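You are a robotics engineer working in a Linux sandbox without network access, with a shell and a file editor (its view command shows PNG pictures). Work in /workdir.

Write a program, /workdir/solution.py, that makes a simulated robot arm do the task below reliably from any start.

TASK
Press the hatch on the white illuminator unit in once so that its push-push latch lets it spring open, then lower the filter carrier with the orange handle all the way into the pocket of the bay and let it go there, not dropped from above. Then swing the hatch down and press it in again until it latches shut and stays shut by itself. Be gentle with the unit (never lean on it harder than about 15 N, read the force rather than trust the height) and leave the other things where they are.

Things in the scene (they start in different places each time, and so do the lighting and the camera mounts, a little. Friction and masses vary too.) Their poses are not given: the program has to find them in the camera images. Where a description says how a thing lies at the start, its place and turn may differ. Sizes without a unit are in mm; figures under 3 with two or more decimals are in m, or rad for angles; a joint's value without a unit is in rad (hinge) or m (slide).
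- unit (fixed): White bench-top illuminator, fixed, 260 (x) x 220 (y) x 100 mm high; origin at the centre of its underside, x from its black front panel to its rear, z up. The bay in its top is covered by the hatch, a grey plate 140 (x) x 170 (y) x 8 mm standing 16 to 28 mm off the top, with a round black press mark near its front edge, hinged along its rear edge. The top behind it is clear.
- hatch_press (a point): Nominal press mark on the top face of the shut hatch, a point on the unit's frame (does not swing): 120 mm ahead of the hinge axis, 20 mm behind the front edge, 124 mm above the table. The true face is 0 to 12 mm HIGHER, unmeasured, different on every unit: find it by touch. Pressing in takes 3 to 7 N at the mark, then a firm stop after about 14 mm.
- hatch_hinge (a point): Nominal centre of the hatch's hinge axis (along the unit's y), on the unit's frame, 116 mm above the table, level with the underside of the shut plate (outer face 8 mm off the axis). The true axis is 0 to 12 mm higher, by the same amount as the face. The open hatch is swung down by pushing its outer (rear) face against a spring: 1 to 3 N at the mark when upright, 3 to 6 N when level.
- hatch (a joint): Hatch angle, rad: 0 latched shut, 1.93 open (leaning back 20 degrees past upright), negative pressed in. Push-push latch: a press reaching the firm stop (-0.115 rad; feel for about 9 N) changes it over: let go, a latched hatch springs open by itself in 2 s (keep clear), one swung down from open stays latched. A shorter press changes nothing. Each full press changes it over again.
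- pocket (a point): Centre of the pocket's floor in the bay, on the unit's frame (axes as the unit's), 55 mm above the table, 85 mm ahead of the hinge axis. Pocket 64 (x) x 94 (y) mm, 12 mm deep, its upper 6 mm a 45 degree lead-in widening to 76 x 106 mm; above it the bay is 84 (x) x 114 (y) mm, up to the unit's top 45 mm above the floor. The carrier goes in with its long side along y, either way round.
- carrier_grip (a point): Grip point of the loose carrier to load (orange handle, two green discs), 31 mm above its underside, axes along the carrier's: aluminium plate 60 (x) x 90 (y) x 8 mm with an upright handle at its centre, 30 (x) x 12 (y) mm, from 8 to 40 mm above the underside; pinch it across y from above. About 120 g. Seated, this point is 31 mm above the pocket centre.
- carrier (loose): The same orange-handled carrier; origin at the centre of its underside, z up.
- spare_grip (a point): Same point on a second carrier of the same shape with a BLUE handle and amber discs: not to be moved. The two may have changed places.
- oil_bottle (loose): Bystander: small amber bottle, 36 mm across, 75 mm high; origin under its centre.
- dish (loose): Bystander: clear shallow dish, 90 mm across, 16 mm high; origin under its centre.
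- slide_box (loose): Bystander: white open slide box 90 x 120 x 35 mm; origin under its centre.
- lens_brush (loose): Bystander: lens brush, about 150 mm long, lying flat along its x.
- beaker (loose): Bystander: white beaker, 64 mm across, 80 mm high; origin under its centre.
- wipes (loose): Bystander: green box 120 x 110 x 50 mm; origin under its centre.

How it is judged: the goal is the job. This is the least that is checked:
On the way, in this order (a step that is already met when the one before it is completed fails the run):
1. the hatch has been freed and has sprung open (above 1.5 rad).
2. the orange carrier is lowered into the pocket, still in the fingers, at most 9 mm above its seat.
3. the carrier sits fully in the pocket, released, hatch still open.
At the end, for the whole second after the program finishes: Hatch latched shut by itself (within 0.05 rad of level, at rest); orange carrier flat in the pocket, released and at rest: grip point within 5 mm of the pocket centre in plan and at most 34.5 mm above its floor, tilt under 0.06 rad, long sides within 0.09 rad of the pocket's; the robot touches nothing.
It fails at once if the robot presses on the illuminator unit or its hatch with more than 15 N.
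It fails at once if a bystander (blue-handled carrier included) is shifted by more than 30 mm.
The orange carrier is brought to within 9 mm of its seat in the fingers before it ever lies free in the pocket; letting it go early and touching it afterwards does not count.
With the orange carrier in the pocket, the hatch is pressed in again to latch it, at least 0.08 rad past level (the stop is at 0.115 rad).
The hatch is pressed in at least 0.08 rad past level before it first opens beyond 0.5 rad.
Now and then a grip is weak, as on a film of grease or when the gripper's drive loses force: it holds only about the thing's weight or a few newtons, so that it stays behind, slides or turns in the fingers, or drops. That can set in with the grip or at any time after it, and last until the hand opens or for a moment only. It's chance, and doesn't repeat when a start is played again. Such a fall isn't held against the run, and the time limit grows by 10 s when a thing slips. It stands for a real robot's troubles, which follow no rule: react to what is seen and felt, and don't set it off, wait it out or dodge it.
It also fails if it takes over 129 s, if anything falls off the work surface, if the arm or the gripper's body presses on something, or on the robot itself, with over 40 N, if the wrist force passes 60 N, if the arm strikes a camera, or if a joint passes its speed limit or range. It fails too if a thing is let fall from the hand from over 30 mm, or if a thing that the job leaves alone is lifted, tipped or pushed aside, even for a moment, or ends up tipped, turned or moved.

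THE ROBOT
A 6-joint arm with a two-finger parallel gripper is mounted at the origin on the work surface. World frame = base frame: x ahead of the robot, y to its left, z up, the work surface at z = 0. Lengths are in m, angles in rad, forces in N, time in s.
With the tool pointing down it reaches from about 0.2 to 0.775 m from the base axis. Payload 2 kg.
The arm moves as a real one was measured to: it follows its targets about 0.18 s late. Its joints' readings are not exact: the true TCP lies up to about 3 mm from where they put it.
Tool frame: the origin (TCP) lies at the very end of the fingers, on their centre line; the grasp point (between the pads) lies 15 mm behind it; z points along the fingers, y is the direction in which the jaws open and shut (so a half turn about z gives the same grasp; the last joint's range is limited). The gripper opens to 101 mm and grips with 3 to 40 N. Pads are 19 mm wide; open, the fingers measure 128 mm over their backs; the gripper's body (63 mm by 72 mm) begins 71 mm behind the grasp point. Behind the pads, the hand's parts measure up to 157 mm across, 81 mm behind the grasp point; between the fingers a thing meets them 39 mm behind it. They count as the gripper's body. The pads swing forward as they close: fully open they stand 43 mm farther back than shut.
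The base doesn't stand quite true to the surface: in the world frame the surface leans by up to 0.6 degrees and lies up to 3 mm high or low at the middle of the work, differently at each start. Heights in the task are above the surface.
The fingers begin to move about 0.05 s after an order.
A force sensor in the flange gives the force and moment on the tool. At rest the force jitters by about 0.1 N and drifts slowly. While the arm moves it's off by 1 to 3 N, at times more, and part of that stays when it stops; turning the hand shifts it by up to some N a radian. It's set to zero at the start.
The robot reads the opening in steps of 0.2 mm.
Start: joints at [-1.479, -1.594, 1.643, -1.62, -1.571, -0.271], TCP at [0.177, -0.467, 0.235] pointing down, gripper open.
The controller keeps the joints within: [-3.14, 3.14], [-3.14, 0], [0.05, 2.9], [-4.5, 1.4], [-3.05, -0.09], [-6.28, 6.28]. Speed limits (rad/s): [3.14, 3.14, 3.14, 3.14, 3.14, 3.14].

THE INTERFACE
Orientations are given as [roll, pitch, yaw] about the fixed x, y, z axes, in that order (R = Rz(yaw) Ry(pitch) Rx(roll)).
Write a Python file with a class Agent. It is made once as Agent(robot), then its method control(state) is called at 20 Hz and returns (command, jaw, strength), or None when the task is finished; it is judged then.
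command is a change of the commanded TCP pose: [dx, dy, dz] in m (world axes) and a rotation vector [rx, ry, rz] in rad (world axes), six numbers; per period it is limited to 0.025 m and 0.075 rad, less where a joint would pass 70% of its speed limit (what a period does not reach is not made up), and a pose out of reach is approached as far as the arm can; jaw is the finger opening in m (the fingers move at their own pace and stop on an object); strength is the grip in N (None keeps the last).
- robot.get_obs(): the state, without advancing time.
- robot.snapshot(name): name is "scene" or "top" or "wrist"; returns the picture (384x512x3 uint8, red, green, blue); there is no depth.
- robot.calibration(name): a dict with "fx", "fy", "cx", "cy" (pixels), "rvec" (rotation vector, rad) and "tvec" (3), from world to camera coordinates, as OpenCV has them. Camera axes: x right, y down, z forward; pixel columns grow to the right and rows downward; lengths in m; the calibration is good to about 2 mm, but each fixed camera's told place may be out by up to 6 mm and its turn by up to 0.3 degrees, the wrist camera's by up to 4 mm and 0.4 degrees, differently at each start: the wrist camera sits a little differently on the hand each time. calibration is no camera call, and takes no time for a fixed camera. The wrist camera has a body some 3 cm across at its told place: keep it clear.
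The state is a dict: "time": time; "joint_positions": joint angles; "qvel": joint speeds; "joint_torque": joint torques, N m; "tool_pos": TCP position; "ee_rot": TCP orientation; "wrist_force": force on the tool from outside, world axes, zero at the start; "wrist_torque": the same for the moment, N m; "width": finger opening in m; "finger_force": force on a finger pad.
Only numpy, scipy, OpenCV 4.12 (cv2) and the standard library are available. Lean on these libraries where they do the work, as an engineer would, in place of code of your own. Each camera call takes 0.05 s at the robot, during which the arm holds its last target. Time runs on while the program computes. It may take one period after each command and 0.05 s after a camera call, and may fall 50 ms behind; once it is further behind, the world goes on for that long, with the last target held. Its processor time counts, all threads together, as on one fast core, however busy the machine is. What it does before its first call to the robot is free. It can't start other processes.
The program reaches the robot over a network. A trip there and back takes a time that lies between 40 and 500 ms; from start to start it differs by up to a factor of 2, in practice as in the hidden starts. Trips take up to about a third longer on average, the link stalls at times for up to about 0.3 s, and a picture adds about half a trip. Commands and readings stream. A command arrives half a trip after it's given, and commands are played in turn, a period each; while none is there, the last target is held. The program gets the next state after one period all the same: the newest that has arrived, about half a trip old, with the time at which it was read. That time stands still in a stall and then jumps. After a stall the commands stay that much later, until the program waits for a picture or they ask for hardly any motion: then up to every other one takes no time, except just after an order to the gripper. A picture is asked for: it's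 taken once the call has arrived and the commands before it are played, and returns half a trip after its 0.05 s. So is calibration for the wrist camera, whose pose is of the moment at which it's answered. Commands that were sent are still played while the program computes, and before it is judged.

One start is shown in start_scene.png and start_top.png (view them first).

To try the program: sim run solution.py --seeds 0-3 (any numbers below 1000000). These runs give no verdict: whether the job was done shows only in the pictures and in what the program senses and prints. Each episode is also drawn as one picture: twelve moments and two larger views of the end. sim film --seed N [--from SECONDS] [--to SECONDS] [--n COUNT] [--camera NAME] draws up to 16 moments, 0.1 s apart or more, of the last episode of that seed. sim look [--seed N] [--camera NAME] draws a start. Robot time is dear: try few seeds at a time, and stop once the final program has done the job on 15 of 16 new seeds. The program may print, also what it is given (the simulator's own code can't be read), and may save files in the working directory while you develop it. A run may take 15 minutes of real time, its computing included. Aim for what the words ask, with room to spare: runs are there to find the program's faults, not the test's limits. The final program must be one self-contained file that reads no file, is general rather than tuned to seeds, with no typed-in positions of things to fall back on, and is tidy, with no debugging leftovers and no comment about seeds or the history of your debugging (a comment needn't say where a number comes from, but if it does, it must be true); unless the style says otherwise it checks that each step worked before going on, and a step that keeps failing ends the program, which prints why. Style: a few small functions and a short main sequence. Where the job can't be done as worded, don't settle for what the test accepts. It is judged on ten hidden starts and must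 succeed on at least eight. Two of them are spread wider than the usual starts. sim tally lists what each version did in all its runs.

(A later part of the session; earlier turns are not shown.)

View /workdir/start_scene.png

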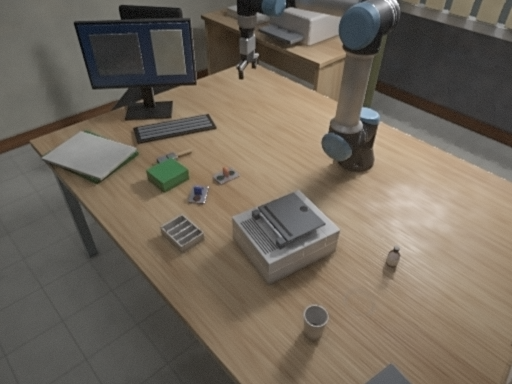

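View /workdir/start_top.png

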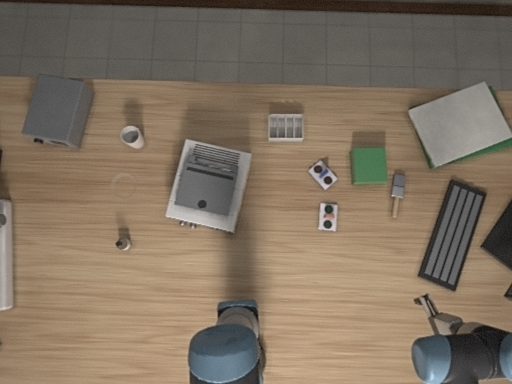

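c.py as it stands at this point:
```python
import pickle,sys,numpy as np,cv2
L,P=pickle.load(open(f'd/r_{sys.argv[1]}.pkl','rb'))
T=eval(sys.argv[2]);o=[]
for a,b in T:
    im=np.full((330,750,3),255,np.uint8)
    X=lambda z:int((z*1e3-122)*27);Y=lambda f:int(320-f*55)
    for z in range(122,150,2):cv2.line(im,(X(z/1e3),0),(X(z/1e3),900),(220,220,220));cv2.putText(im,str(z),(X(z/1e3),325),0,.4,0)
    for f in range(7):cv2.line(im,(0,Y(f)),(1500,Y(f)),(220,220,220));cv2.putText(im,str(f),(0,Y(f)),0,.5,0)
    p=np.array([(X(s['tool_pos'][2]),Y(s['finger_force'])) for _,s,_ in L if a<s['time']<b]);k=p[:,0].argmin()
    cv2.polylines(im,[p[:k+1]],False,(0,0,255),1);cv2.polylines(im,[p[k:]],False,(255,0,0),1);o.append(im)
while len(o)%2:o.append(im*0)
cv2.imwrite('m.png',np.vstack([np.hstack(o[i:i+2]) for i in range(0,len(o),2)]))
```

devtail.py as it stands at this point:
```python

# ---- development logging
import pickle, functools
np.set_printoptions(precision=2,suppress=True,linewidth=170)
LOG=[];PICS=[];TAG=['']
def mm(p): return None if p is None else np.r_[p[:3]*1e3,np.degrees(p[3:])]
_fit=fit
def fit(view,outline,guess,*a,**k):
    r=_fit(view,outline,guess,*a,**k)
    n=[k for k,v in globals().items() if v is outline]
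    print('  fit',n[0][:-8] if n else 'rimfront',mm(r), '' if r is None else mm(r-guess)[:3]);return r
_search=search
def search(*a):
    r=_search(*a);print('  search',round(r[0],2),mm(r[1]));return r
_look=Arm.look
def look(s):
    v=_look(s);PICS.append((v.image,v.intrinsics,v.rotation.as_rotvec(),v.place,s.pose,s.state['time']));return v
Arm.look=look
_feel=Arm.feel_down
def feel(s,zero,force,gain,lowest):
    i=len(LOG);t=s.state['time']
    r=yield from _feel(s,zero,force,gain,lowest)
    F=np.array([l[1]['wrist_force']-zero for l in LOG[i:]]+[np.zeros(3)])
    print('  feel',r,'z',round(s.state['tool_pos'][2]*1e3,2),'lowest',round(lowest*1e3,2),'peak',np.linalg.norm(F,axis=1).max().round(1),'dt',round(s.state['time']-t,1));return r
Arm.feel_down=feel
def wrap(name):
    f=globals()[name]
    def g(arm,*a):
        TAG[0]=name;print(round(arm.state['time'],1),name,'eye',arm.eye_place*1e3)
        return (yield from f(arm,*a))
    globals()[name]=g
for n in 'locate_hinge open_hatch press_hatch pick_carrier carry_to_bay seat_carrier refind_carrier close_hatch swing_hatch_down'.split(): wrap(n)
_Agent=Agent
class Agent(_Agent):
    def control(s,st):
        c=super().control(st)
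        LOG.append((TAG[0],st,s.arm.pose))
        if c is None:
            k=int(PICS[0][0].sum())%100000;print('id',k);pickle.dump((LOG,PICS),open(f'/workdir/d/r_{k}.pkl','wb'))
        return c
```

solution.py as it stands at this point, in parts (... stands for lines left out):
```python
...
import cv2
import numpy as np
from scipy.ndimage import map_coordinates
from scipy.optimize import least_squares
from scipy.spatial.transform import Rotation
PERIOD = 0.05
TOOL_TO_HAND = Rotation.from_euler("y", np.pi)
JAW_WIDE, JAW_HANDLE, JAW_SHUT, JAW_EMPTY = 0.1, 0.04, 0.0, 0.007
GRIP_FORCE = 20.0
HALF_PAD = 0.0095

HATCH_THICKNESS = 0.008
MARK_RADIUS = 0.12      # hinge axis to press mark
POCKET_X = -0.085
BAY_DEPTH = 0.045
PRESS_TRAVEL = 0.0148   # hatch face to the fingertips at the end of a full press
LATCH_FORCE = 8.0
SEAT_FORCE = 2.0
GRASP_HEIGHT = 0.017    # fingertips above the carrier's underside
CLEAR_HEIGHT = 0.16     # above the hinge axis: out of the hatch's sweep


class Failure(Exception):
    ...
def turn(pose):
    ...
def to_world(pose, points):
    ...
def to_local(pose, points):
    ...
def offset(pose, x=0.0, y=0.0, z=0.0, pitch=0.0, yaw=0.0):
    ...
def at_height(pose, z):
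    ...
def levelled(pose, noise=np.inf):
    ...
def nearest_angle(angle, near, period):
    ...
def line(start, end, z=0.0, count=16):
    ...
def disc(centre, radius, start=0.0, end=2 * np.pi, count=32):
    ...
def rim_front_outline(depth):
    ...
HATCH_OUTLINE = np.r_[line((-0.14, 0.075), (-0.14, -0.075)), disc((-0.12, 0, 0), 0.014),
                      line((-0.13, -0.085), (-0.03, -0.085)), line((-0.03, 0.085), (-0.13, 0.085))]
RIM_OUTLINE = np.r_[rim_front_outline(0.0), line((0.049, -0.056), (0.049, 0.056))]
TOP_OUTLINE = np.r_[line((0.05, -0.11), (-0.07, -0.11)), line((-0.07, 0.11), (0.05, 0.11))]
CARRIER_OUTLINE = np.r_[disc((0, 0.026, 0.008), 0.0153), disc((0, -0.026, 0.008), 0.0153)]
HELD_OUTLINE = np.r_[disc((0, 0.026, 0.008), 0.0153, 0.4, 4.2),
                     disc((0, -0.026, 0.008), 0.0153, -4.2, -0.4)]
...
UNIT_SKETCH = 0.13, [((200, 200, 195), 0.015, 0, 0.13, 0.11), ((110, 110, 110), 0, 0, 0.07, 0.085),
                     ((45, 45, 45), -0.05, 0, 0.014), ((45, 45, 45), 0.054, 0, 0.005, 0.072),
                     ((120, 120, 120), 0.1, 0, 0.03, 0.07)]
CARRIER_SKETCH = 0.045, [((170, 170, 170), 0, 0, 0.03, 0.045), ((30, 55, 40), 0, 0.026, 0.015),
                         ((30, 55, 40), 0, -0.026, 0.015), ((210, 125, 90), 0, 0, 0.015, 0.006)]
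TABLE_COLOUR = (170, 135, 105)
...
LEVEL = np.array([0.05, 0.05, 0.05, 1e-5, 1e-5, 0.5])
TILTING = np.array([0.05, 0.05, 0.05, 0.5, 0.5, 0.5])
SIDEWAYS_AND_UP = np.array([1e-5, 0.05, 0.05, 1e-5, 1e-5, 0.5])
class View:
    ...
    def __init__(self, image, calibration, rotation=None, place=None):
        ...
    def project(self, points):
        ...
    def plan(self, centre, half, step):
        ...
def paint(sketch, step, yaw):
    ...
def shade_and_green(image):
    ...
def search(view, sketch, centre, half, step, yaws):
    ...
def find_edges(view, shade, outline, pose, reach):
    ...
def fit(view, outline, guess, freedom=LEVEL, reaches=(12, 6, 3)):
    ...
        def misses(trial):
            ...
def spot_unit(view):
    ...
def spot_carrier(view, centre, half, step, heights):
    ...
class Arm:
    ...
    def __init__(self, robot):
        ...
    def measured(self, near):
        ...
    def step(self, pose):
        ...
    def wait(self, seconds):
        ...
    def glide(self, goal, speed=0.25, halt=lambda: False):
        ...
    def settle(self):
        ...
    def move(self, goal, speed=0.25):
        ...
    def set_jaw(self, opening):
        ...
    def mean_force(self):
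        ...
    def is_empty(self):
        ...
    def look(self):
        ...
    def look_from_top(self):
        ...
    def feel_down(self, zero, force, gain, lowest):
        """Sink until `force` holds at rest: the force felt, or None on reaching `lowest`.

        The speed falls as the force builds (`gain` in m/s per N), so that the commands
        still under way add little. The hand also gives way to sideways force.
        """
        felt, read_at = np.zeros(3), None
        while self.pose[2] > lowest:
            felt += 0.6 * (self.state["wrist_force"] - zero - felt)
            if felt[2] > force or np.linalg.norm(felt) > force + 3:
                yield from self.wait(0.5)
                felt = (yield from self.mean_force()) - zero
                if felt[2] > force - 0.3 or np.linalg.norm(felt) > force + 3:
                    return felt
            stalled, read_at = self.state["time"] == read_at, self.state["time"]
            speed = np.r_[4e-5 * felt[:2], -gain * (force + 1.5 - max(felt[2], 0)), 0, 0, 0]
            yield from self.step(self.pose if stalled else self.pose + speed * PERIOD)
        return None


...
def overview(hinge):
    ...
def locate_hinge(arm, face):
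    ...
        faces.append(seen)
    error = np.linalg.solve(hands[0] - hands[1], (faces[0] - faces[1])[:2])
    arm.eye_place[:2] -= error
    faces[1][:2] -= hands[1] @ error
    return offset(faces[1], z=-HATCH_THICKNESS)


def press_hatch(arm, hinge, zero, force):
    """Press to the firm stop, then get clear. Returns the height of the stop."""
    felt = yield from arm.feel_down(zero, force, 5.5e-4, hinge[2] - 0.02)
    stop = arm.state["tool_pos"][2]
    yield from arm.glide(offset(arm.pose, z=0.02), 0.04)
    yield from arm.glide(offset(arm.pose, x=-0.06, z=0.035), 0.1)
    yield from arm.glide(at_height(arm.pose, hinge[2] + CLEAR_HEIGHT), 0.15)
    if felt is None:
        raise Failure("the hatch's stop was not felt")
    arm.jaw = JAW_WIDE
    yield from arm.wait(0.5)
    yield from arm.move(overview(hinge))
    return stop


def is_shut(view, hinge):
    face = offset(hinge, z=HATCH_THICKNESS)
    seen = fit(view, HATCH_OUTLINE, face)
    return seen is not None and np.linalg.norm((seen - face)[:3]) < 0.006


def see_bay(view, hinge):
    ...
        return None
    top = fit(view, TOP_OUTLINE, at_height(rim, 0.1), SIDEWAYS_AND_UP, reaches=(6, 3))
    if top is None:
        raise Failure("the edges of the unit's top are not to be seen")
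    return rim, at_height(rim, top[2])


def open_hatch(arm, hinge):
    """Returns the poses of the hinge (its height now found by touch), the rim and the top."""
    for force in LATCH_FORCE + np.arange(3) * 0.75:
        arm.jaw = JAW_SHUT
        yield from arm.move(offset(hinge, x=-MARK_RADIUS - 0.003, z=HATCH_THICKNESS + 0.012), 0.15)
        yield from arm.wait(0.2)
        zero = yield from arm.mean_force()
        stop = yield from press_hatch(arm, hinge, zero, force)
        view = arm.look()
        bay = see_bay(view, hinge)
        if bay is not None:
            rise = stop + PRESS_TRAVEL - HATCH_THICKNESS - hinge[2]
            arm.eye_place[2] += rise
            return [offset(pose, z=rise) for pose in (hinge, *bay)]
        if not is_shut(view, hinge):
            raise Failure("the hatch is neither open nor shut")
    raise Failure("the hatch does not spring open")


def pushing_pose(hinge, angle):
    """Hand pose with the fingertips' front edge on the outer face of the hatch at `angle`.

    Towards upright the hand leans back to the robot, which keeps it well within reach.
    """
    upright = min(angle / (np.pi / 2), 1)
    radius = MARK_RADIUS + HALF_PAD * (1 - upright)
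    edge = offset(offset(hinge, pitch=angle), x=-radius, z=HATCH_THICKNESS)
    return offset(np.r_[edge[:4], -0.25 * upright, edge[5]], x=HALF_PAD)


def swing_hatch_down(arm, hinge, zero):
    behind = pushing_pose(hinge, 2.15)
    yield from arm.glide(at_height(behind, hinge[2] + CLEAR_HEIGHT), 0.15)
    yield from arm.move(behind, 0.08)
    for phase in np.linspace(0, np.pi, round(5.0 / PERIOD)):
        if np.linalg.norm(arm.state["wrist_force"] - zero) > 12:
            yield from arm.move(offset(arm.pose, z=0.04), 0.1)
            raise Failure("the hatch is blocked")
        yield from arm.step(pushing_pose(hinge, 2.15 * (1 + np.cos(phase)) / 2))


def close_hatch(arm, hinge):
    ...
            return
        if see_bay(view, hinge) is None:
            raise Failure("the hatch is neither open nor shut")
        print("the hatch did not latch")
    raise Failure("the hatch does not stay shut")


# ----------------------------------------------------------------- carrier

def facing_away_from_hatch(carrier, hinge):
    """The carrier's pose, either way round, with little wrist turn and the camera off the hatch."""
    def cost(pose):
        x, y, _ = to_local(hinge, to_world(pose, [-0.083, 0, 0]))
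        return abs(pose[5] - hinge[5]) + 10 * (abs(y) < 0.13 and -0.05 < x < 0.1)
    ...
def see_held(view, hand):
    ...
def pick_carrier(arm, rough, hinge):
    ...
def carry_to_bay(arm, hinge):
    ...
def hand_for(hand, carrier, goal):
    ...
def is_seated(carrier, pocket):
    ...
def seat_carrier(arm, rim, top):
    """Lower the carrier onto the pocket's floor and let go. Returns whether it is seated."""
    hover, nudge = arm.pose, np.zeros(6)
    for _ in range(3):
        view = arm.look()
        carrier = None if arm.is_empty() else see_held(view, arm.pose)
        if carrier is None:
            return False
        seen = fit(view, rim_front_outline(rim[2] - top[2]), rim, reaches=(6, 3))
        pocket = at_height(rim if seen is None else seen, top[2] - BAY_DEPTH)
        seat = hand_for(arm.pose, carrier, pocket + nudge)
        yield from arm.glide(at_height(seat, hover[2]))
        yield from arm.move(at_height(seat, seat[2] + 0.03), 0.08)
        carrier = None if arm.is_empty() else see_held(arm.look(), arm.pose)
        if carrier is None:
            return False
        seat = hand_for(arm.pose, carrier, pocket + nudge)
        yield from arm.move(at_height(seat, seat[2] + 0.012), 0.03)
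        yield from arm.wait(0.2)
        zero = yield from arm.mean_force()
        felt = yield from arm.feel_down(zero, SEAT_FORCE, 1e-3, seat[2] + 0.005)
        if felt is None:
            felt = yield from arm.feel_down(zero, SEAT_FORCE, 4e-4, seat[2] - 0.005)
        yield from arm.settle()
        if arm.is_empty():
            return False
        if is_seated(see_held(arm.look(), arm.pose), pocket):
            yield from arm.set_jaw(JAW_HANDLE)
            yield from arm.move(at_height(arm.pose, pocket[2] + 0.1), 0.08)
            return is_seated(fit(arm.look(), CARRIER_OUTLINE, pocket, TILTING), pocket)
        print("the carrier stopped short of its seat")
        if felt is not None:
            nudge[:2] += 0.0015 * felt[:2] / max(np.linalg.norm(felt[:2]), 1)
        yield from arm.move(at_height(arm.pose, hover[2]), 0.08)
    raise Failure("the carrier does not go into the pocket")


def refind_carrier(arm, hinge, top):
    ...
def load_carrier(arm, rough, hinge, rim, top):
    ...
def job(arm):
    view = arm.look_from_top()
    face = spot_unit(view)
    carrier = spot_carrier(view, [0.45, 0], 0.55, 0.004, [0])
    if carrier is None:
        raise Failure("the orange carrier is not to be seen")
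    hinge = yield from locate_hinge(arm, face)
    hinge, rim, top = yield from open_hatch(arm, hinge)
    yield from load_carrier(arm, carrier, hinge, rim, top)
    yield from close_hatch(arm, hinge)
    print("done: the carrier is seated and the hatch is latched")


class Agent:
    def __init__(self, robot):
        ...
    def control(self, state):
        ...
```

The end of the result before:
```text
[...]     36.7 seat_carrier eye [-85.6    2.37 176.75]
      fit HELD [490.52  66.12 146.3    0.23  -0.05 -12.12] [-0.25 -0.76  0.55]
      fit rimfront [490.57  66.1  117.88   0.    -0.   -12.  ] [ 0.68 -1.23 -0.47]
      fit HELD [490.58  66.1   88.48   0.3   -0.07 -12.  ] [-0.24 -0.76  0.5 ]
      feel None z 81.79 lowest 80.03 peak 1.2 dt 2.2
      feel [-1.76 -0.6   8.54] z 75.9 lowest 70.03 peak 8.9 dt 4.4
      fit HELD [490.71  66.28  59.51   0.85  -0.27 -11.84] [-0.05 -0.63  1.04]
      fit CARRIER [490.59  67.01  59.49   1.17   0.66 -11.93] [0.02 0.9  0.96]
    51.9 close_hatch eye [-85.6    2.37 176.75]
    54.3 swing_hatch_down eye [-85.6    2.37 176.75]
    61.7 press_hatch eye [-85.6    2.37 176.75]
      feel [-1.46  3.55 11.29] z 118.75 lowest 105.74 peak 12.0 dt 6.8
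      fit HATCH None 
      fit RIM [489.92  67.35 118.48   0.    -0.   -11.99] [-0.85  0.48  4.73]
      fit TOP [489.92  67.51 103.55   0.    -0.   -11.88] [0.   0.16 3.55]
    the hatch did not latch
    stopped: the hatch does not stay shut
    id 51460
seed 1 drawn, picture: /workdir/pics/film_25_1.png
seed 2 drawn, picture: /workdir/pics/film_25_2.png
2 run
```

```bash
cd /workdir; cat > exp.py <<'E'
def job(arm):
    view = arm.look_from_top()
    face = spot_unit(view)
    hinge = yield from locate_hinge(arm, face)
    hinge, rim, top = yield from open_hatch(arm, hinge)
    arm.jaw=0
    def lin(z,v):
        p=arm.pose;n=int(abs(z-p[2])/v/.05)+1
        for zz in np.linspace(p[2],z,n+1)[1:]: yield from arm.step(at_height(p,zz))
    def press(z,v,dw,vr):
        t=arm.state['time']
        yield from lin(.131,max(v,.015))
        yield from lin(z,v)
        yield from arm.wait(dw)
        yield from lin(.147,vr)
        yield from arm.wait(.8)
        latched=arm.state['finger_force']<.5
        print('PRESS',z,v,dw,(round(t,1),round(arm.state['time'],1)),'latched',latched)
        return latched
    for jaw,z,v,dw,vr in ((0,.1258,.008,6,.01),(0,.128,.004,5,.01),(0,.124,.04,0.1,.15),(.012,.1255,.005,.5,.03),(0,.1295,.005,1,.01),(0,.1255,.005,.5,.03)):
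        arm.jaw=jaw
        b=pushing_pose(hinge,2.25)
        yield from arm.glide(at_height(b,hinge[2]+CLEAR_HEIGHT),.2)
        yield from arm.glide(b,.12)
        for ph in np.linspace(np.pi,0,70): yield from arm.step(pushing_pose(hinge,.0+2.25*(1-np.cos(ph))/2))
        if (yield from press(z,v,dw,vr)):
            yield from press(.1255,.01,.5,.03)
        yield from arm.glide(offset(arm.pose, x=-0.06, z=0.035), 0.1)
        yield from arm.glide(at_height(arm.pose, hinge[2] + CLEAR_HEIGHT), 0.15)
        yield from arm.wait(1.5)
        if arm.state['time']>112:break
E
cat solution.py devtail.py exp.py > dev.py; sim run dev.py --seeds 0 | tail -n 12
```

```text
      fit RIM [605.84 -16.03 119.52   0.    -0.    -3.22] [-0.61  0.18  0.64]
      fit TOP [605.84 -16.2  105.     0.    -0.    -2.98] [-0.   -0.17  5.  ]
    PRESS 0.1258 0.008 6 (26.8, 37.1) latched False
    PRESS 0.128 0.004 5 (45.5, 54.7) latched False
    PRESS 0.124 0.04 0.1 (63.1, 64.7) latched True
    PRESS 0.1255 0.01 0.5 (64.7, 68.4) latched False
    PRESS 0.1255 0.005 0.5 (76.9, 80.7) latched False
    PRESS 0.1295 0.005 1 (89.2, 93.7) latched False
    PRESS 0.1255 0.005 0.5 (102.2, 106.0) latched False
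    id 67179
seed 0 drawn, picture: /workdir/pics/film_26_0.png
1 run
```

```bash
cd /workdir; python3 c.py 67179 "[(26.8,37.1),(45.5,54.7),(63.1,64.7),(64.7,68.4),(76.9,80.7),(89.2,93.7),(102.2,106)]"; cat > e.py <<'E'
import pickle,sys,numpy as np,cv2
L,P=pickle.load(open(f'd/r_{sys.argv[1]}.pkl','rb'))
T=eval(sys.argv[2]);o=[]
for a,b in T:
    im=np.full((260,1500,3),255,np.uint8)
    X=lambda t:int((t-a)*140);Y=lambda f:int(250-f*40)
    for t in range(11):cv2.line(im,(X(t+a),0),(X(t+a),900),(220,220,220))
    for f in range(7):cv2.line(im,(0,Y(f)),(1500,Y(f)),(220,220,220));cv2.putText(im,str(f),(0,Y(f)),0,.5,0)
    S=[s for _,s,_ in L if a<s['time']<b]
    cv2.polylines(im,[np.array([(X(s['time']),Y(s['finger_force'])) for s in S])],False,(0,0,255),1)
    cv2.polylines(im,[np.array([(X(s['time']),Y((s['tool_pos'][2]-.124)*250)) for s in S])],False,(255,0,0),1);o.append(im)
cv2.imwrite('m2.png',np.vstack(o))
E
python3 e.py 67179 "[(26.8,37.1),(45.5,54.7),(63.1,69),(76.9,80.7),(89.2,93.7)]"
```

View /workdir/m.png

View /workdir/m2.png

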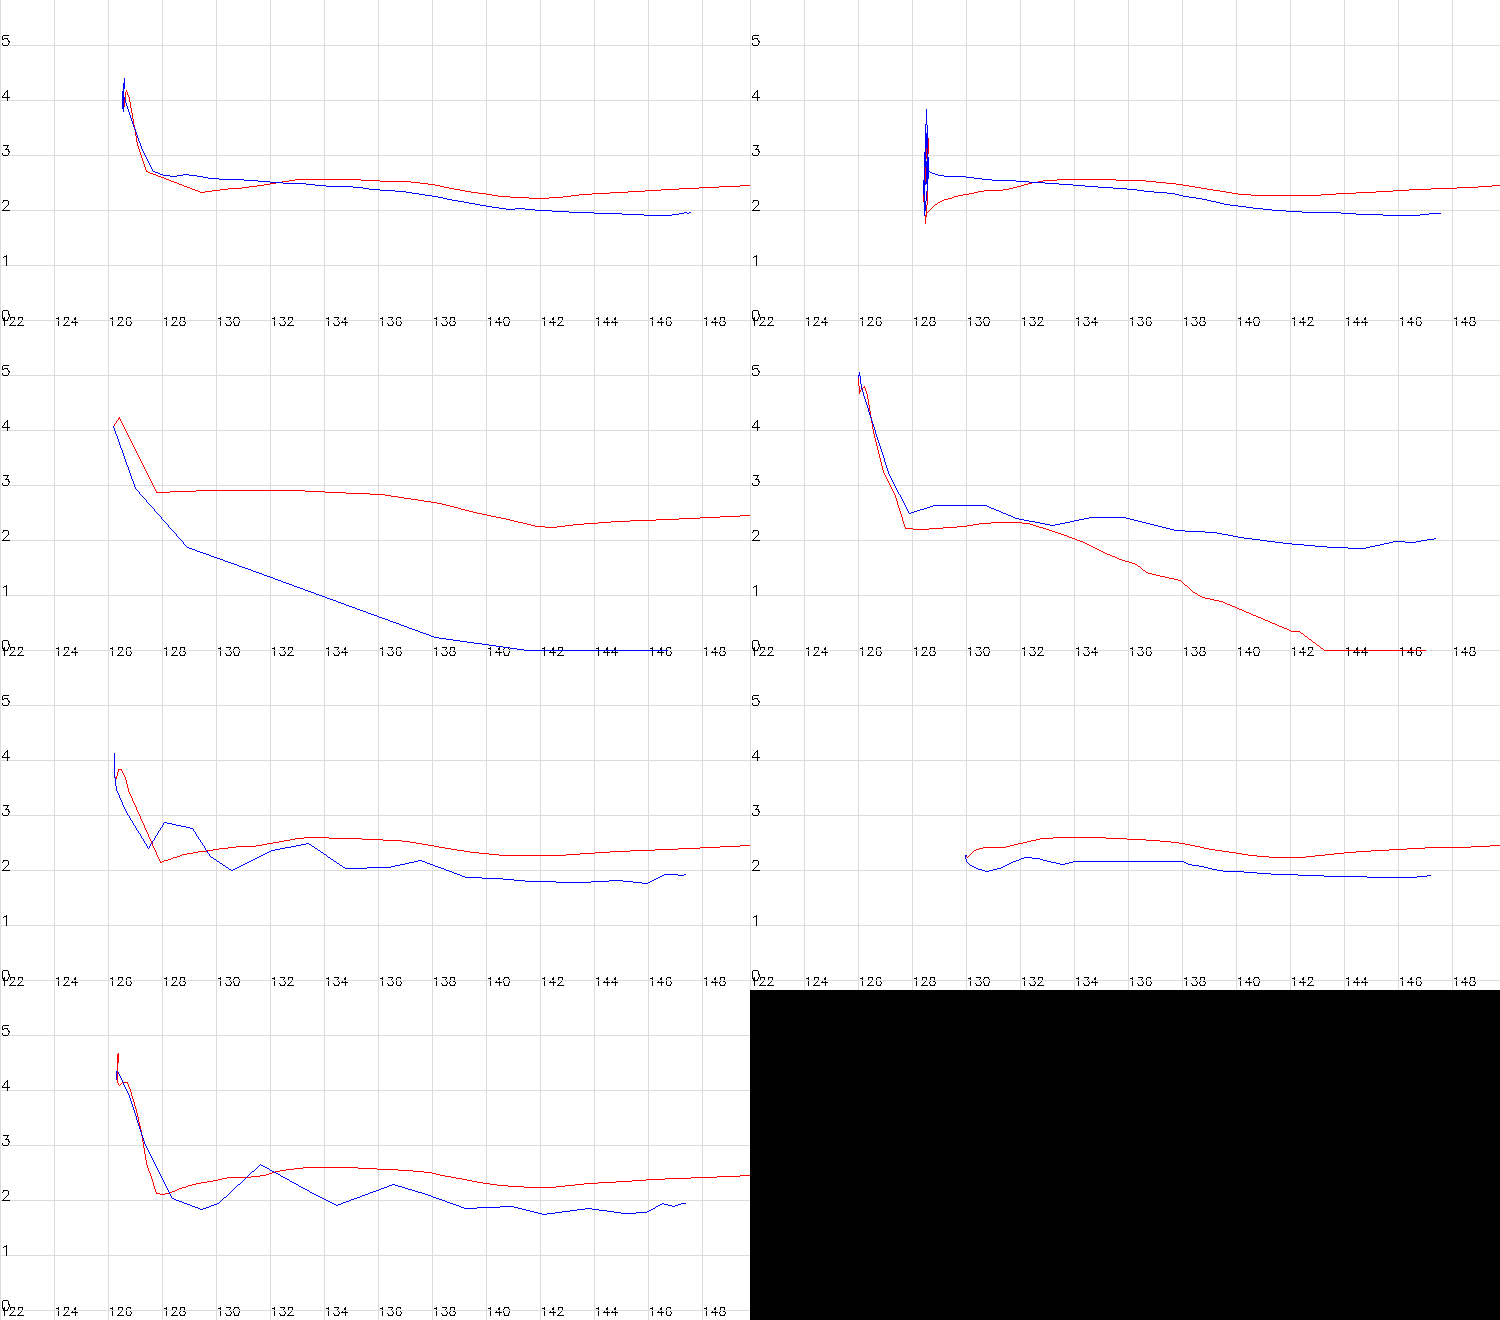

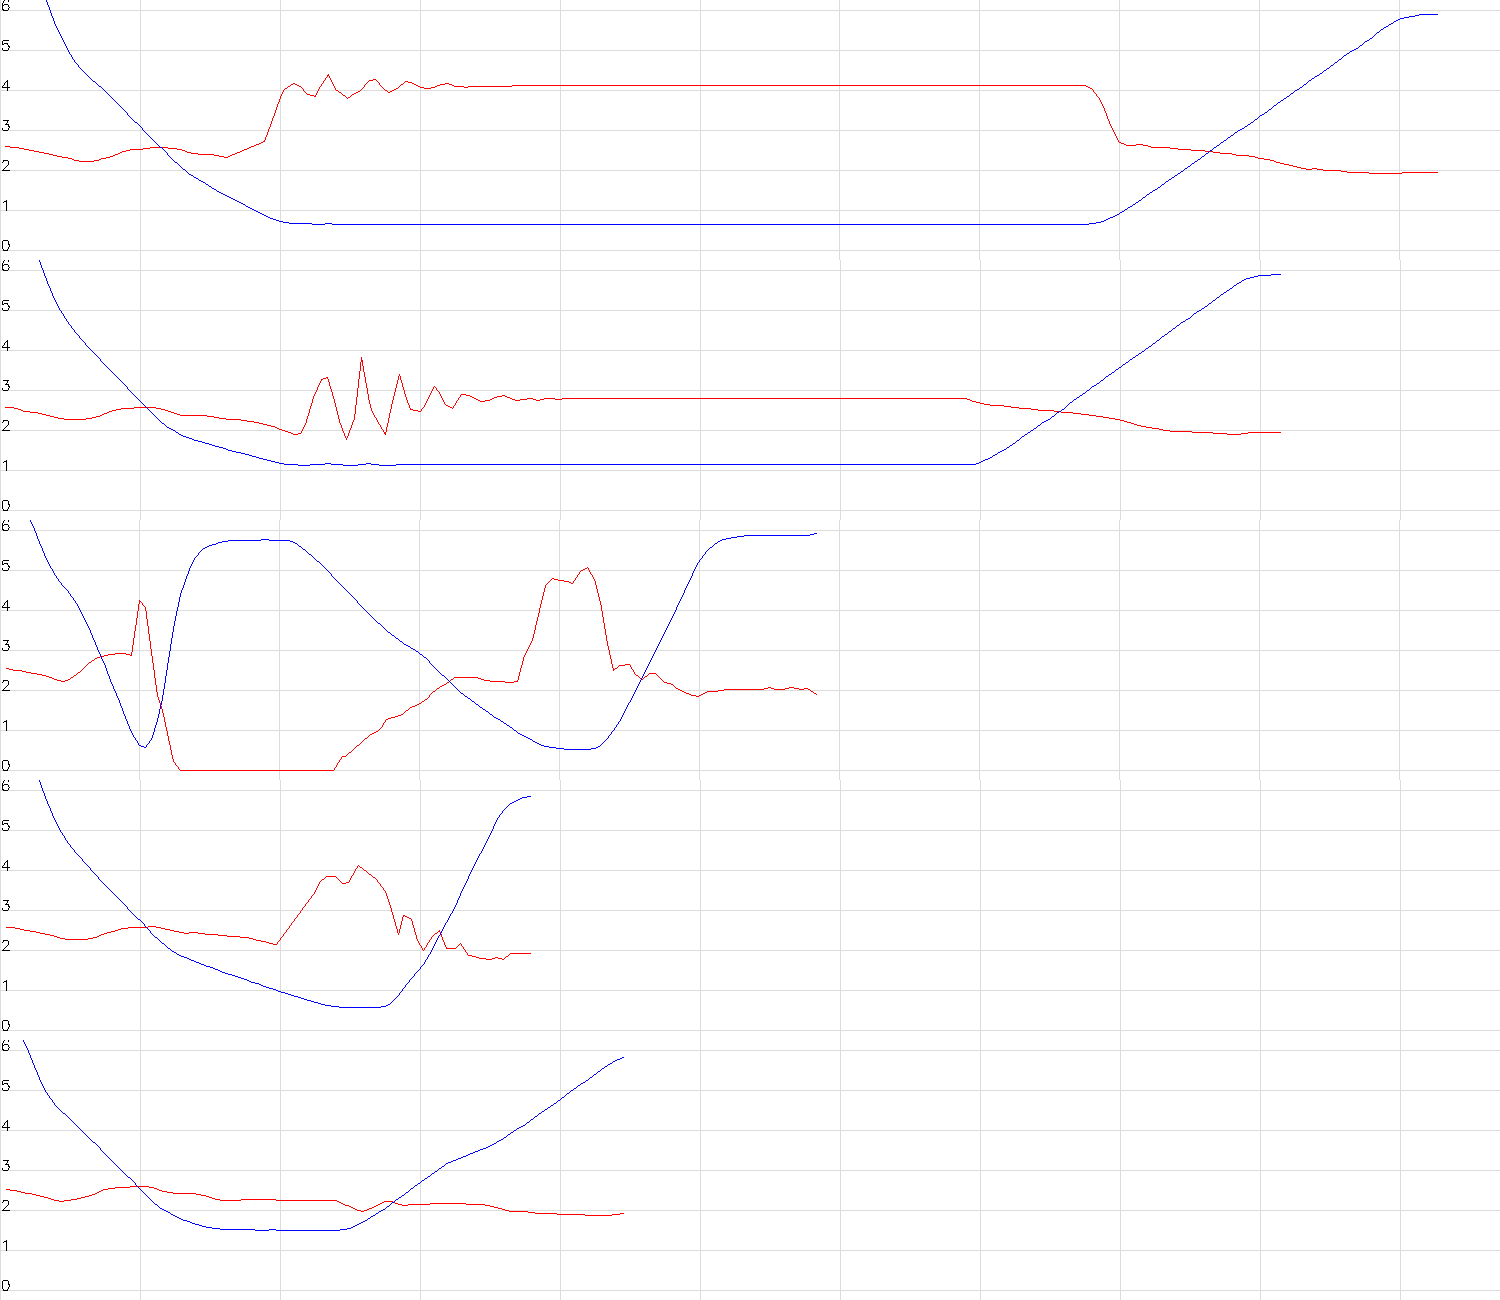

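```bash
cd /workdir; cat > exp.py <<'E'
def job(arm):
    view = arm.look_from_top()
    face = spot_unit(view)
    hinge = yield from locate_hinge(arm, face)
    hinge, rim, top = yield from open_hatch(arm, hinge)
    arm.jaw=0
    def lin(z,v):
        p=arm.pose;n=int(abs(z-p[2])/v/.05)+1
        for zz in np.linspace(p[2],z,n+1)[1:]: yield from arm.step(at_height(p,zz))
    def press(z,v,dw,vr):
        t=arm.state['time'];i=len(LOG)
        yield from lin(z,v)
        yield from arm.wait(dw)
        yield from lin(.149,vr)
        yield from arm.wait(.9)
        latched=arm.state['finger_force']<.5
        T=np.array([(l[1]['time'],l[1]['tool_pos'][2],l[1]['finger_force']) for l in LOG[i:]]);tt=np.arange(T[0,0],T[-1,0],.005);zz=np.interp(tt,T[:,0],T[:,1])
        print('PRESS',z,v,dw,vr,(round(t,1),round(arm.state['time'],1)),'below',(zz<.1287).sum()*.005,(zz<.135).sum()*.005,'min',round(zz.min()*1e3,1),round(T[:,2].max()*2,1),'latched',latched)
        return latched
    for z,v,dw,vr in VAR:
        b=pushing_pose(hinge,2.25)
        yield from arm.glide(at_height(b,hinge[2]+CLEAR_HEIGHT),.25)
        yield from arm.glide(b,.12)
        for ph in np.linspace(np.pi,0,60): yield from arm.step(pushing_pose(hinge,.0+2.25*(1-np.cos(ph))/2))
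        if (yield from press(z,v,dw,vr)):
            yield from press(.1255,.03,.8,.1)
        yield from arm.glide(offset(arm.pose, x=-0.06, z=0.035), 0.15)
        yield from arm.glide(at_height(arm.pose, hinge[2] + CLEAR_HEIGHT), 0.2)
        yield from arm.wait(1.3)
        if arm.state['time']>116:break
VAR=((.1245,.04,.25,.15),(.1245,.04,.45,.15),(.1245,.04,0,.15),(.1245,.012,.1,.15),(.1245,.04,.15,.03),(.1245,.04,.35,.15),(.1245,.04,.7,.15),(.1245,.04,1.5,.15))
E
cat solution.py devtail.py exp.py > dev.py; sim run dev.py --seeds 0 | tail -n 18
```

```text
      feel [-3.47  1.96 10.08] z 125.39 lowest 110.89 peak 11.0 dt 7.5
      fit RIM [605.82 -16.04 119.54   0.    -0.    -3.23] [-0.64  0.17  0.65]
      fit TOP [605.82 -16.19 105.01   0.    -0.    -3.01] [-0.   -0.15  5.01]
    PRESS 0.1245 0.04 0.25 0.15 (26.0, 27.7) below 0.0 0.41500000000000004 min 129.9 5.9 latched True
    PRESS 0.1255 0.03 0.8 0.1 (27.7, 30.4) below 0.72 1.195 min 126.0 10.2 latched False
    PRESS 0.1245 0.04 0.45 0.15 (37.5, 39.5) below 0.525 0.775 min 125.6 11.8 latched False
    PRESS 0.1245 0.04 0 0.15 (46.5, 48.0) below 0.0 0.31 min 129.1 5.9 latched True
    PRESS 0.1255 0.03 0.8 0.1 (48.0, 50.7) below 0.89 1.205 min 126.0 10.1 latched False
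    PRESS 0.1245 0.012 0.1 0.15 (57.8, 60.4) below 0.4 1.0150000000000001 min 126.0 10.1 latched True
    PRESS 0.1255 0.03 0.8 0.1 (60.4, 63.1) below 0.875 1.19 min 126.0 10.1 latched False
    PRESS 0.1245 0.04 0.15 0.03 (70.2, 72.5) below 0.34500000000000003 0.765 min 126.1 8.9 latched False
    PRESS 0.1245 0.04 0.35 0.15 (79.5, 81.4) below 0.265 0.515 min 126.0 9.1 latched True
    PRESS 0.1255 0.03 0.8 0.1 (81.4, 84.1) below 0.895 1.215 min 126.0 10.1 latched False
    PRESS 0.1245 0.04 0.7 0.15 (91.2, 93.4) below 0.96 1.21 min 125.5 11.9 latched False
    PRESS 0.1245 0.04 1.5 0.15 (100.4, 103.4) below 1.57 1.82 min 125.5 11.9 latched False
    id 69967
seed 0 drawn, picture: /workdir/pics/film_27_0.png
1 run
```

```bash
cd /workdir; python3 - <<'E'
s=open('solution.py').read()
def rep(a,b):
    global s
    assert s.count(a)==1,a
    s=s.replace(a,b)
rep("PRESS_TRAVEL = 0.0148","PRESS_TRAVEL = 0.0155")
rep("LATCH_FORCE = 8.0","LATCH_FORCE = 9.0")
rep("(force + 1.5 - max(felt[2], 0))","(force + 1 - max(felt[2], 0))")
rep("SEAT_FORCE, 1e-3, seat[2] + 0.005)","SEAT_FORCE, 9e-4, seat[2] + 0.004)")
rep("SEAT_FORCE, 4e-4,","SEAT_FORCE, 3e-4,")
a=s.index("def press_hatch");b=s.index("def is_shut")
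s=s[:a]+'''def get_clear(arm, hinge):
    """Slide off the front edge, out of the hatch's sweep, then go and look from above."""
    yield from arm.glide(offset(arm.pose, x=-0.06, z=0.035), 0.1)
    yield from arm.glide(at_height(arm.pose, hinge[2] + CLEAR_HEIGHT), 0.15)
    arm.jaw = JAW_WIDE
    yield from arm.wait(0.5)
    yield from arm.move(overview(hinge))
    return arm.look()


def press_by_feel(arm, hinge, force):
    """Press the mark slowly until the firm stop is felt. Returns the commanded pose there."""
    mark = pushing_pose(hinge, 0)
    arm.jaw = JAW_SHUT
    yield from arm.move(offset(mark, z=0.015), 0.15)
    yield from arm.wait(0.2)
    zero = yield from arm.mean_force()
    yield from arm.move(mark, 0.02)
    felt = yield from arm.feel_down(zero, force, 4.5e-4, mark[2] - 0.028)
    stop = arm.pose
    yield from arm.glide(offset(stop, z=0.02), 0.04)
    return None if felt is None else stop


'''+s[b:]
a=s.index("def open_hatch");b=s.index("def pushing_pose")
s=s[:a]+'''def open_hatch(arm, hinge):
    """Returns the poses of the hinge, the rim and the top, and of the hand at the firm stop.

    The touch gives the hatch's true height, which also corrects the camera's.
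    """
    for force in (LATCH_FORCE, LATCH_FORCE + 0.75, LATCH_FORCE + 1.5):
        stop = yield from press_by_feel(arm, hinge, force)
        view = yield from get_clear(arm, hinge)
        if stop is None:
            raise Failure("the hatch's stop was not felt")
        bay = see_bay(view, hinge)
        if bay is not None:
            rise = stop[2] + PRESS_TRAVEL - HATCH_THICKNESS - hinge[2]
            arm.eye_place[2] += rise
            return [offset(pose, z=rise) for pose in (hinge, *bay)] + [stop]
        if not is_shut(view, hinge):
            raise Failure("the hatch is neither open nor shut")
        print("the hatch did not open")
    raise Failure("the hatch does not spring open")


'''+s[b:]
rep("PRESS_TRAVEL = 0.0155   # hatch face to the fingertips at the end of a full press","PRESS_TRAVEL = 0.0162   # commanded depth below the hatch's face in a full press")
a=s.index("def swing_hatch_down");b=s.index("# ----------------------------------------------------------------- carrier")
s=s[:a]+'''def swing_hatch_down(arm, hinge):
    """Get behind the open hatch and push it round to level."""
    arm.jaw = JAW_SHUT
    behind = offset(pushing_pose(hinge, BEHIND_ANGLE), x=0.015)
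    yield from arm.glide(at_height(arm.pose, hinge[2] + CLEAR_HEIGHT), 0.15)
    yield from arm.glide(at_height(behind, hinge[2] + CLEAR_HEIGHT), 0.15)
    yield from arm.move(behind, 0.08)
    zero = arm.state["wrist_force"]
    yield from arm.glide(pushing_pose(hinge, BEHIND_ANGLE))
    for phase in np.linspace(0, np.pi, round(4.5 / PERIOD)):
        if np.linalg.norm(arm.state["wrist_force"] - zero) > 13:
            yield from arm.move(offset(arm.pose, z=0.04), 0.1)
            raise Failure("the hatch is blocked")
        yield from arm.step(pushing_pose(hinge, BEHIND_ANGLE * (1 + np.cos(phase)) / 2))
    yield from arm.wait(0.6)


def tap(arm, stop):
    """Press to the stop, as deep as it was felt on opening, and let go at once.

    The latch overshoots its catch if the hatch is kept at the stop for more than about
    0.4 s or let up slowly, which leaves no time to wait for a force reading.
    """
    for pose in np.linspace(arm.pose, stop, 9)[1:]:
        yield from arm.step(pose)
    yield from arm.wait(0.15)
    for pose in np.linspace(stop, offset(stop, z=0.024), 4)[1:]:
        yield from arm.step(pose)
    yield from arm.wait(0.3)


def close_hatch(arm, hinge, stop):
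    for _ in range(4):
        yield from swing_hatch_down(arm, hinge)
        yield from tap(arm, stop)
        view = yield from get_clear(arm, hinge)
        if is_shut(view, hinge):
            return
        if see_bay(view, hinge) is None:
            raise Failure("the hatch is neither open nor shut")
        print("the hatch did not latch")
    raise Failure("the hatch does not stay shut")


'''+s[b:]
rep("LATCH_FORCE = 9.0","BEHIND_ANGLE = 2.1      # a little beyond the open hatch\nLATCH_FORCE = 9.0")
rep("hinge, rim, top = yield from open_hatch","hinge, rim, top, stop = yield from open_hatch")
rep("yield from close_hatch(arm, hinge)","yield from close_hatch(arm, hinge, stop)")
open('solution.py','w').write(s)
s=open('devtail.py').read()
rep("press_hatch ","")
rep("_Agent=Agent",'''_tap=tap
def tap(arm,stop):
    i=len(LOG)-60
    yield from _tap(arm,stop)
    TAPS.append((i,stop[2]))
TAPS=[]
def report():
    for i,z in TAPS:
        T=np.array([(l[1]['time'],l[1]['tool_pos'][2],l[1]['finger_force']) for l in LOG[i:i+100]]);tt=np.arange(T[0,0],T[-1,0],.005);zz=np.interp(tt,T[:,0],T[:,1])
        print('TAP at',round(T[60,0],1),'below',round((zz<z+.004).sum()*.005,2),'min-cmd',round((zz.min()-z)*1e3,1),'pad x2',round(T[:,2].max()*2,1),'gap',np.diff(T[60:90,0]).max().round(2))
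    print('open pad x2',round(2*max([l[1]['finger_force'] for l in LOG if l[0]=='open_hatch']+[0]),1))
_Agent=Agent''')
rep("            k=int(","            report();k=int(")
open('devtail.py','w').write(s)
E
cat solution.py devtail.py > dev.py; sim run dev.py --seeds 1-4 | grep -v search
```

```text
seed 1: ran (61.23 s, 0.33 s of it while the program computed)
  peaks (forces smoothed over 0.04 s; joint_speed as a share of its limit): {'wrist_N': 11.09, 'joint_speed': 0.52}
  printed:
    0.1 locate_hinge eye [-83.16   3.63 173.23]
      fit HATCH [613.67 108.56 130.94  -0.     0.     9.38] [ 8.8  -5.97  0.94]
      fit HATCH [612.29 103.04 131.36  -0.    -0.     9.44] [  7.42 -11.49   1.36]
    7.3 open_hatch eye [-84.57   7.39 173.23]
      feel [-4.51  0.73  9.74] z 118.0 lowest 103.36 peak 10.8 dt 5.8
      fit RIM [525.94  93.22 115.97  -0.     0.     9.57] [-0.43  0.68  4.6 ]
      fit TOP [525.94  94.08 101.53  -0.     0.     9.65] [-0.    0.85  1.53]
    20.3 pick_carrier eye [-84.57   7.39 175.48]
      fit CARRIER [ 563.14 -217.62    3.92    0.67    0.9    92.81] [-0.86 -1.62  3.92]
      fit HELD [ 562.43 -218.31   19.28    0.38   -1.69   93.06] [-0.71 -0.7   0.36]
    27.8 carry_to_bay eye [-84.57   7.39 175.48]
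    31.2 seat_carrier eye [-84.57   7.39 175.48]
      fit HELD [525.73  92.89 145.82   1.37  -1.83   9.96] [-0.64  0.35  0.2 ]
      fit rimfront [526.16  92.97 118.1   -0.     0.     9.65] [ 0.22 -0.25 -0.12]
      fit HELD [525.93  93.01  89.09   1.25  -1.42   9.67] [-0.87  0.39  0.51]
      feel None z 80.13 lowest 79.28 peak 1.0 dt 3.2
      feel [-1.04  0.07  3.32] z 76.2 lowest 70.28 peak 3.6 dt 4.9
      fit HELD [526.14  93.09  59.85   1.14  -1.48   9.67] [-0.87  0.43  0.71]
      fit CARRIER [526.17  93.48  59.31   1.02  -0.81   9.39] [0.01 0.51 0.53]
    46.5 close_hatch eye [-84.57   7.39 175.48]
    46.5 swing_hatch_down eye [-84.57   7.39 175.48]
      fit HATCH [610.28 106.65 133.14  -0.    -0.     9.47] [ 0.06  0.16 -0.48]
    done: the carrier is seated and the hatch is latched
    TAP at 55.3 below 0.2 min-cmd 1.6 pad x2 7.0 gap 0.08
    open pad x2 10.6
    id 27757
seed 2: ran (79.18 s, 0.38 s of it while the program computed)
  peaks (forces smoothed over 0.04 s; joint_speed as a share of its limit): {'wrist_N': 9.68, 'joint_speed': 0.42}
  printed:
    0.2 locate_hinge eye [-83.16   3.63 173.24]
      fit HATCH [573.3   52.11 130.27  -0.     0.   -12.17] [-7.01  7.38  0.27]
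      fit HATCH [576.63  50.1  130.3    0.    -0.   -11.86] [-3.68  5.38  0.3 ]
    8.2 open_hatch eye [-85.62   2.4  173.24]
      feel [-3.07  2.    9.75] z 119.4 lowest 102.3 peak 10.5 dt 5.6
      fit RIM [489.88  67.36 114.85   0.    -0.   -12.03] [-0.89  0.46  4.54]
      fit TOP [489.88  67.54 100.04   0.    -0.   -11.93] [0.   0.18 0.04]
    21.9 pick_carrier eye [-85.62   2.4  178.  ]
      fit CARRIER [ 538.23 -375.43    2.77    1.36    2.59    4.71] [0.23 0.57 2.77]
      fit HELD [ 538.4  -375.97    3.59    1.29   -0.42    4.69] [  0.18  -0.54 -14.18]
    the carrier was missed or has slipped
    31.8 refind_carrier eye [-85.62   2.4  178.  ]
    35.1 pick_carrier eye [-85.62   2.4  178.  ]
      fit CARRIER [ 538.37 -374.91    2.79    1.79    2.52    4.83] [ 0.14 -0.48  2.79]
      fit HELD [ 538.23 -375.6    18.25    0.89   -0.54    4.76] [-0.14 -0.69  0.46]
    41.9 carry_to_bay eye [-85.62   2.4  178.  ]
    47.4 seat_carrier eye [-85.62   2.4  178.  ]
      fit HELD [490.47  66.19 147.53   0.37  -0.19 -12.06] [-0.31 -0.71  0.47]
      fit rimfront [490.6   66.19 119.09   0.    -0.   -11.82] [ 0.72 -1.17 -0.51]
      fit HELD [490.57  66.2   89.81   0.41  -0.01 -11.84] [-0.34 -0.71  0.48]
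      feel None z 81.62 lowest 80.31 peak 1.2 dt 3.1
      feel [-0.16 -0.65  4.64] z 77.34 lowest 71.31 peak 4.7 dt 4.6
      fit HELD [490.79  66.25  60.89   0.94  -0.47 -11.64] [-0.21 -0.64  0.74]
      fit CARRIER [490.59  66.93  60.7    1.05   0.82 -11.84] [-0.01  0.74  0.9 ]
    63.8 close_hatch eye [-85.62   2.4  178.  ]
    63.8 swing_hatch_down eye [-85.62   2.4  178.  ]
      fit HATCH [573.89  49.75 135.01   0.    -0.   -11.7 ] [-0.07  0.32 -0.05]
    done: the carrier is seated and the hatch is latched
    TAP at 72.7 below 0.2 min-cmd 1.8 pad x2 5.9 gap 0.09
    open pad x2 9.4
    id 51569
seed 3: ran (66.91 s, 0.24 s of it while the program computed)
  peaks (forces smoothed over 0.04 s; joint_speed as a share of its limit): {'wrist_N': 10.97, 'joint_speed': 0.4}
  printed:
    0.2 locate_hinge eye [-83.16   3.63 173.23]
      fit HATCH [603.12 120.39 129.64  -0.    -0.    -7.18] [ 0.62  8.77 -0.36]
      fit HATCH [601.61 120.15 129.16   0.    -0.    -7.11] [-0.88  8.53 -0.84]
    8.3 open_hatch eye [-82.63   4.57 173.23]
      feel [-3.31  1.51 10.62] z 115.35 lowest 101.16 peak 11.3 dt 5.7
      fit RIM [517.43 131.71 114.25   0.    -0.    -7.24] [-0.47  0.17  5.09]
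      fit TOP [517.43 131.42  99.26   0.    -0.    -7.23] [-0.   -0.29 -0.74]
    21.9 pick_carrier eye [-82.63   4.57 174.91]
      fit CARRIER [ 487.31 -382.13    0.67    0.25    1.48  -40.98] [-0.69 -0.13  0.67]
      fit HELD [ 487.68 -381.67   15.89   -0.67   -0.4   -41.34] [0.37 0.45 0.22]
    30.5 carry_to_bay eye [-82.63   4.57 174.91]
    36.2 seat_carrier eye [-82.63   4.57 174.91]
      fit HELD [517.98 132.07 143.15  -0.33  -0.44  -7.4 ] [0.08 0.52 0.3 ]
      fit rimfront [517.91 131.43 115.75   0.    -0.    -7.2 ] [ 0.48 -0.28 -0.18]
      fit HELD [517.88 131.44  85.91  -0.41  -0.34  -7.23] [0.05 0.53 0.27]
      feel None z 77.86 lowest 76.67 peak 1.1 dt 3.1
      feel [-1.41  0.1   6.45] z 74.21 lowest 67.67 peak 6.7 dt 4.0
      fit HELD [518.27 131.67  57.64  -0.04  -0.73  -7.09] [0.44 0.59 0.8 ]
      fit CARRIER [517.97 131.73  57.51  -0.04   0.42  -6.99] [0.06 0.3  1.57]
    51.6 close_hatch eye [-82.63   4.57 174.91]
    51.6 swing_hatch_down eye [-82.63   4.57 174.91]
      fit HATCH [602.28 121.09 130.81   0.    -0.    -7.04] [ 0.04  0.06 -0.03]
    done: the carrier is seated and the hatch is latched
    TAP at 60.6 below 0.18 min-cmd 1.8 pad x2 6.6 gap 0.08
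    open pad x2 10.7
    id 60783
seed 4: ran (72.43 s, 0.33 s of it while the program computed)
  peaks (forces smoothed over 0.04 s; joint_speed as a share of its limit): {'wrist_N': 11.14, 'joint_speed': 0.51}
  printed:
    0.1 locate_hinge eye [-83.16   3.63 173.23]
      fit HATCH [607.12  42.94 125.37  -0.    -0.    -4.12] [ 7.34  3.53 -4.63]
      fit HATCH [605.94  42.86 125.74   0.    -0.    -3.91] [ 6.17  3.45 -4.26]
    7.4 open_hatch eye [-82.67   4.3  173.23]
      feel [-3.45  1.57 10.2 ] z 116.94 lowest 97.74 peak 11.1 dt 4.4
      fit RIM [520.89  49.48 114.74   0.     0.    -3.91] [-0.79  0.19  9.  ]
      fit TOP [520.89  49.27  99.86   0.     0.    -3.91] [-0.   -0.2  -0.14]
    19.4 pick_carrier eye [-82.67   4.3  180.05]
      fit CARRIER [ 641.97 -299.23    7.36   -0.13    0.69   50.62] [-2.03 -3.23  7.36]
      fit HELD [ 641.37 -299.69    8.42    0.3    -0.39   50.82] [ -0.6   -0.46 -13.94]
    the carrier was missed or has slipped
    28.0 refind_carrier eye [-82.67   4.3  180.05]
    30.9 pick_carrier eye [-82.67   4.3  180.05]
      fit CARRIER [ 641.56 -299.05    7.73   -0.17    1.37   50.85] [-2.42 -2.82  7.73]
      fit HELD [ 640.94 -299.48   23.04    0.47   -0.54   51.09] [-0.62 -0.44  0.31]
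    37.2 carry_to_bay eye [-82.67   4.3  180.05]
    42.2 seat_carrier eye [-82.67   4.3  180.05]
      fit HELD [520.78  49.46 145.1   -0.3    0.01  -3.9 ] [-0.9   0.18  0.55]
      fit rimfront [521.23  49.05 121.56   0.     0.    -3.8 ] [ 0.34 -0.42  0.  ]
      fit HELD [521.25  49.04  91.62  -0.36   0.04  -3.84] [-0.88  0.16  0.5 ]
      feel None z 83.17 lowest 82.17 peak 1.5 dt 3.1
      feel [0.29 0.16 5.27] z 79.12 lowest 73.17 peak 5.4 dt 4.7
      fit HELD [521.54  49.12  62.77  -0.03  -0.51  -3.65] [-0.84  0.18  0.86]
      fit CARRIER [521.5   49.43  62.7   -0.07   0.47  -3.71] [0.27 0.38 1.03]
    57.5 close_hatch eye [-82.67   4.3  180.05]
    57.5 swing_hatch_down eye [-82.67   4.3  180.05]
      fit HATCH None 
      fit RIM None 
    stopped: the hatch is neither open nor shut
    TAP at 66.3 below 0.2 min-cmd 1.7 pad x2 6.7 gap 0.07
    open pad x2 10.7
    id 37664
seed 1 drawn, picture: /workdir/pics/film_31_1.png
seed 2 drawn, picture: /workdir/pics/film_31_2.png
seed 3 drawn, picture: /workdir/pics/film_31_3.png
seed 4 drawn, picture: /workdir/pics/film_31_4.png
4 run
```

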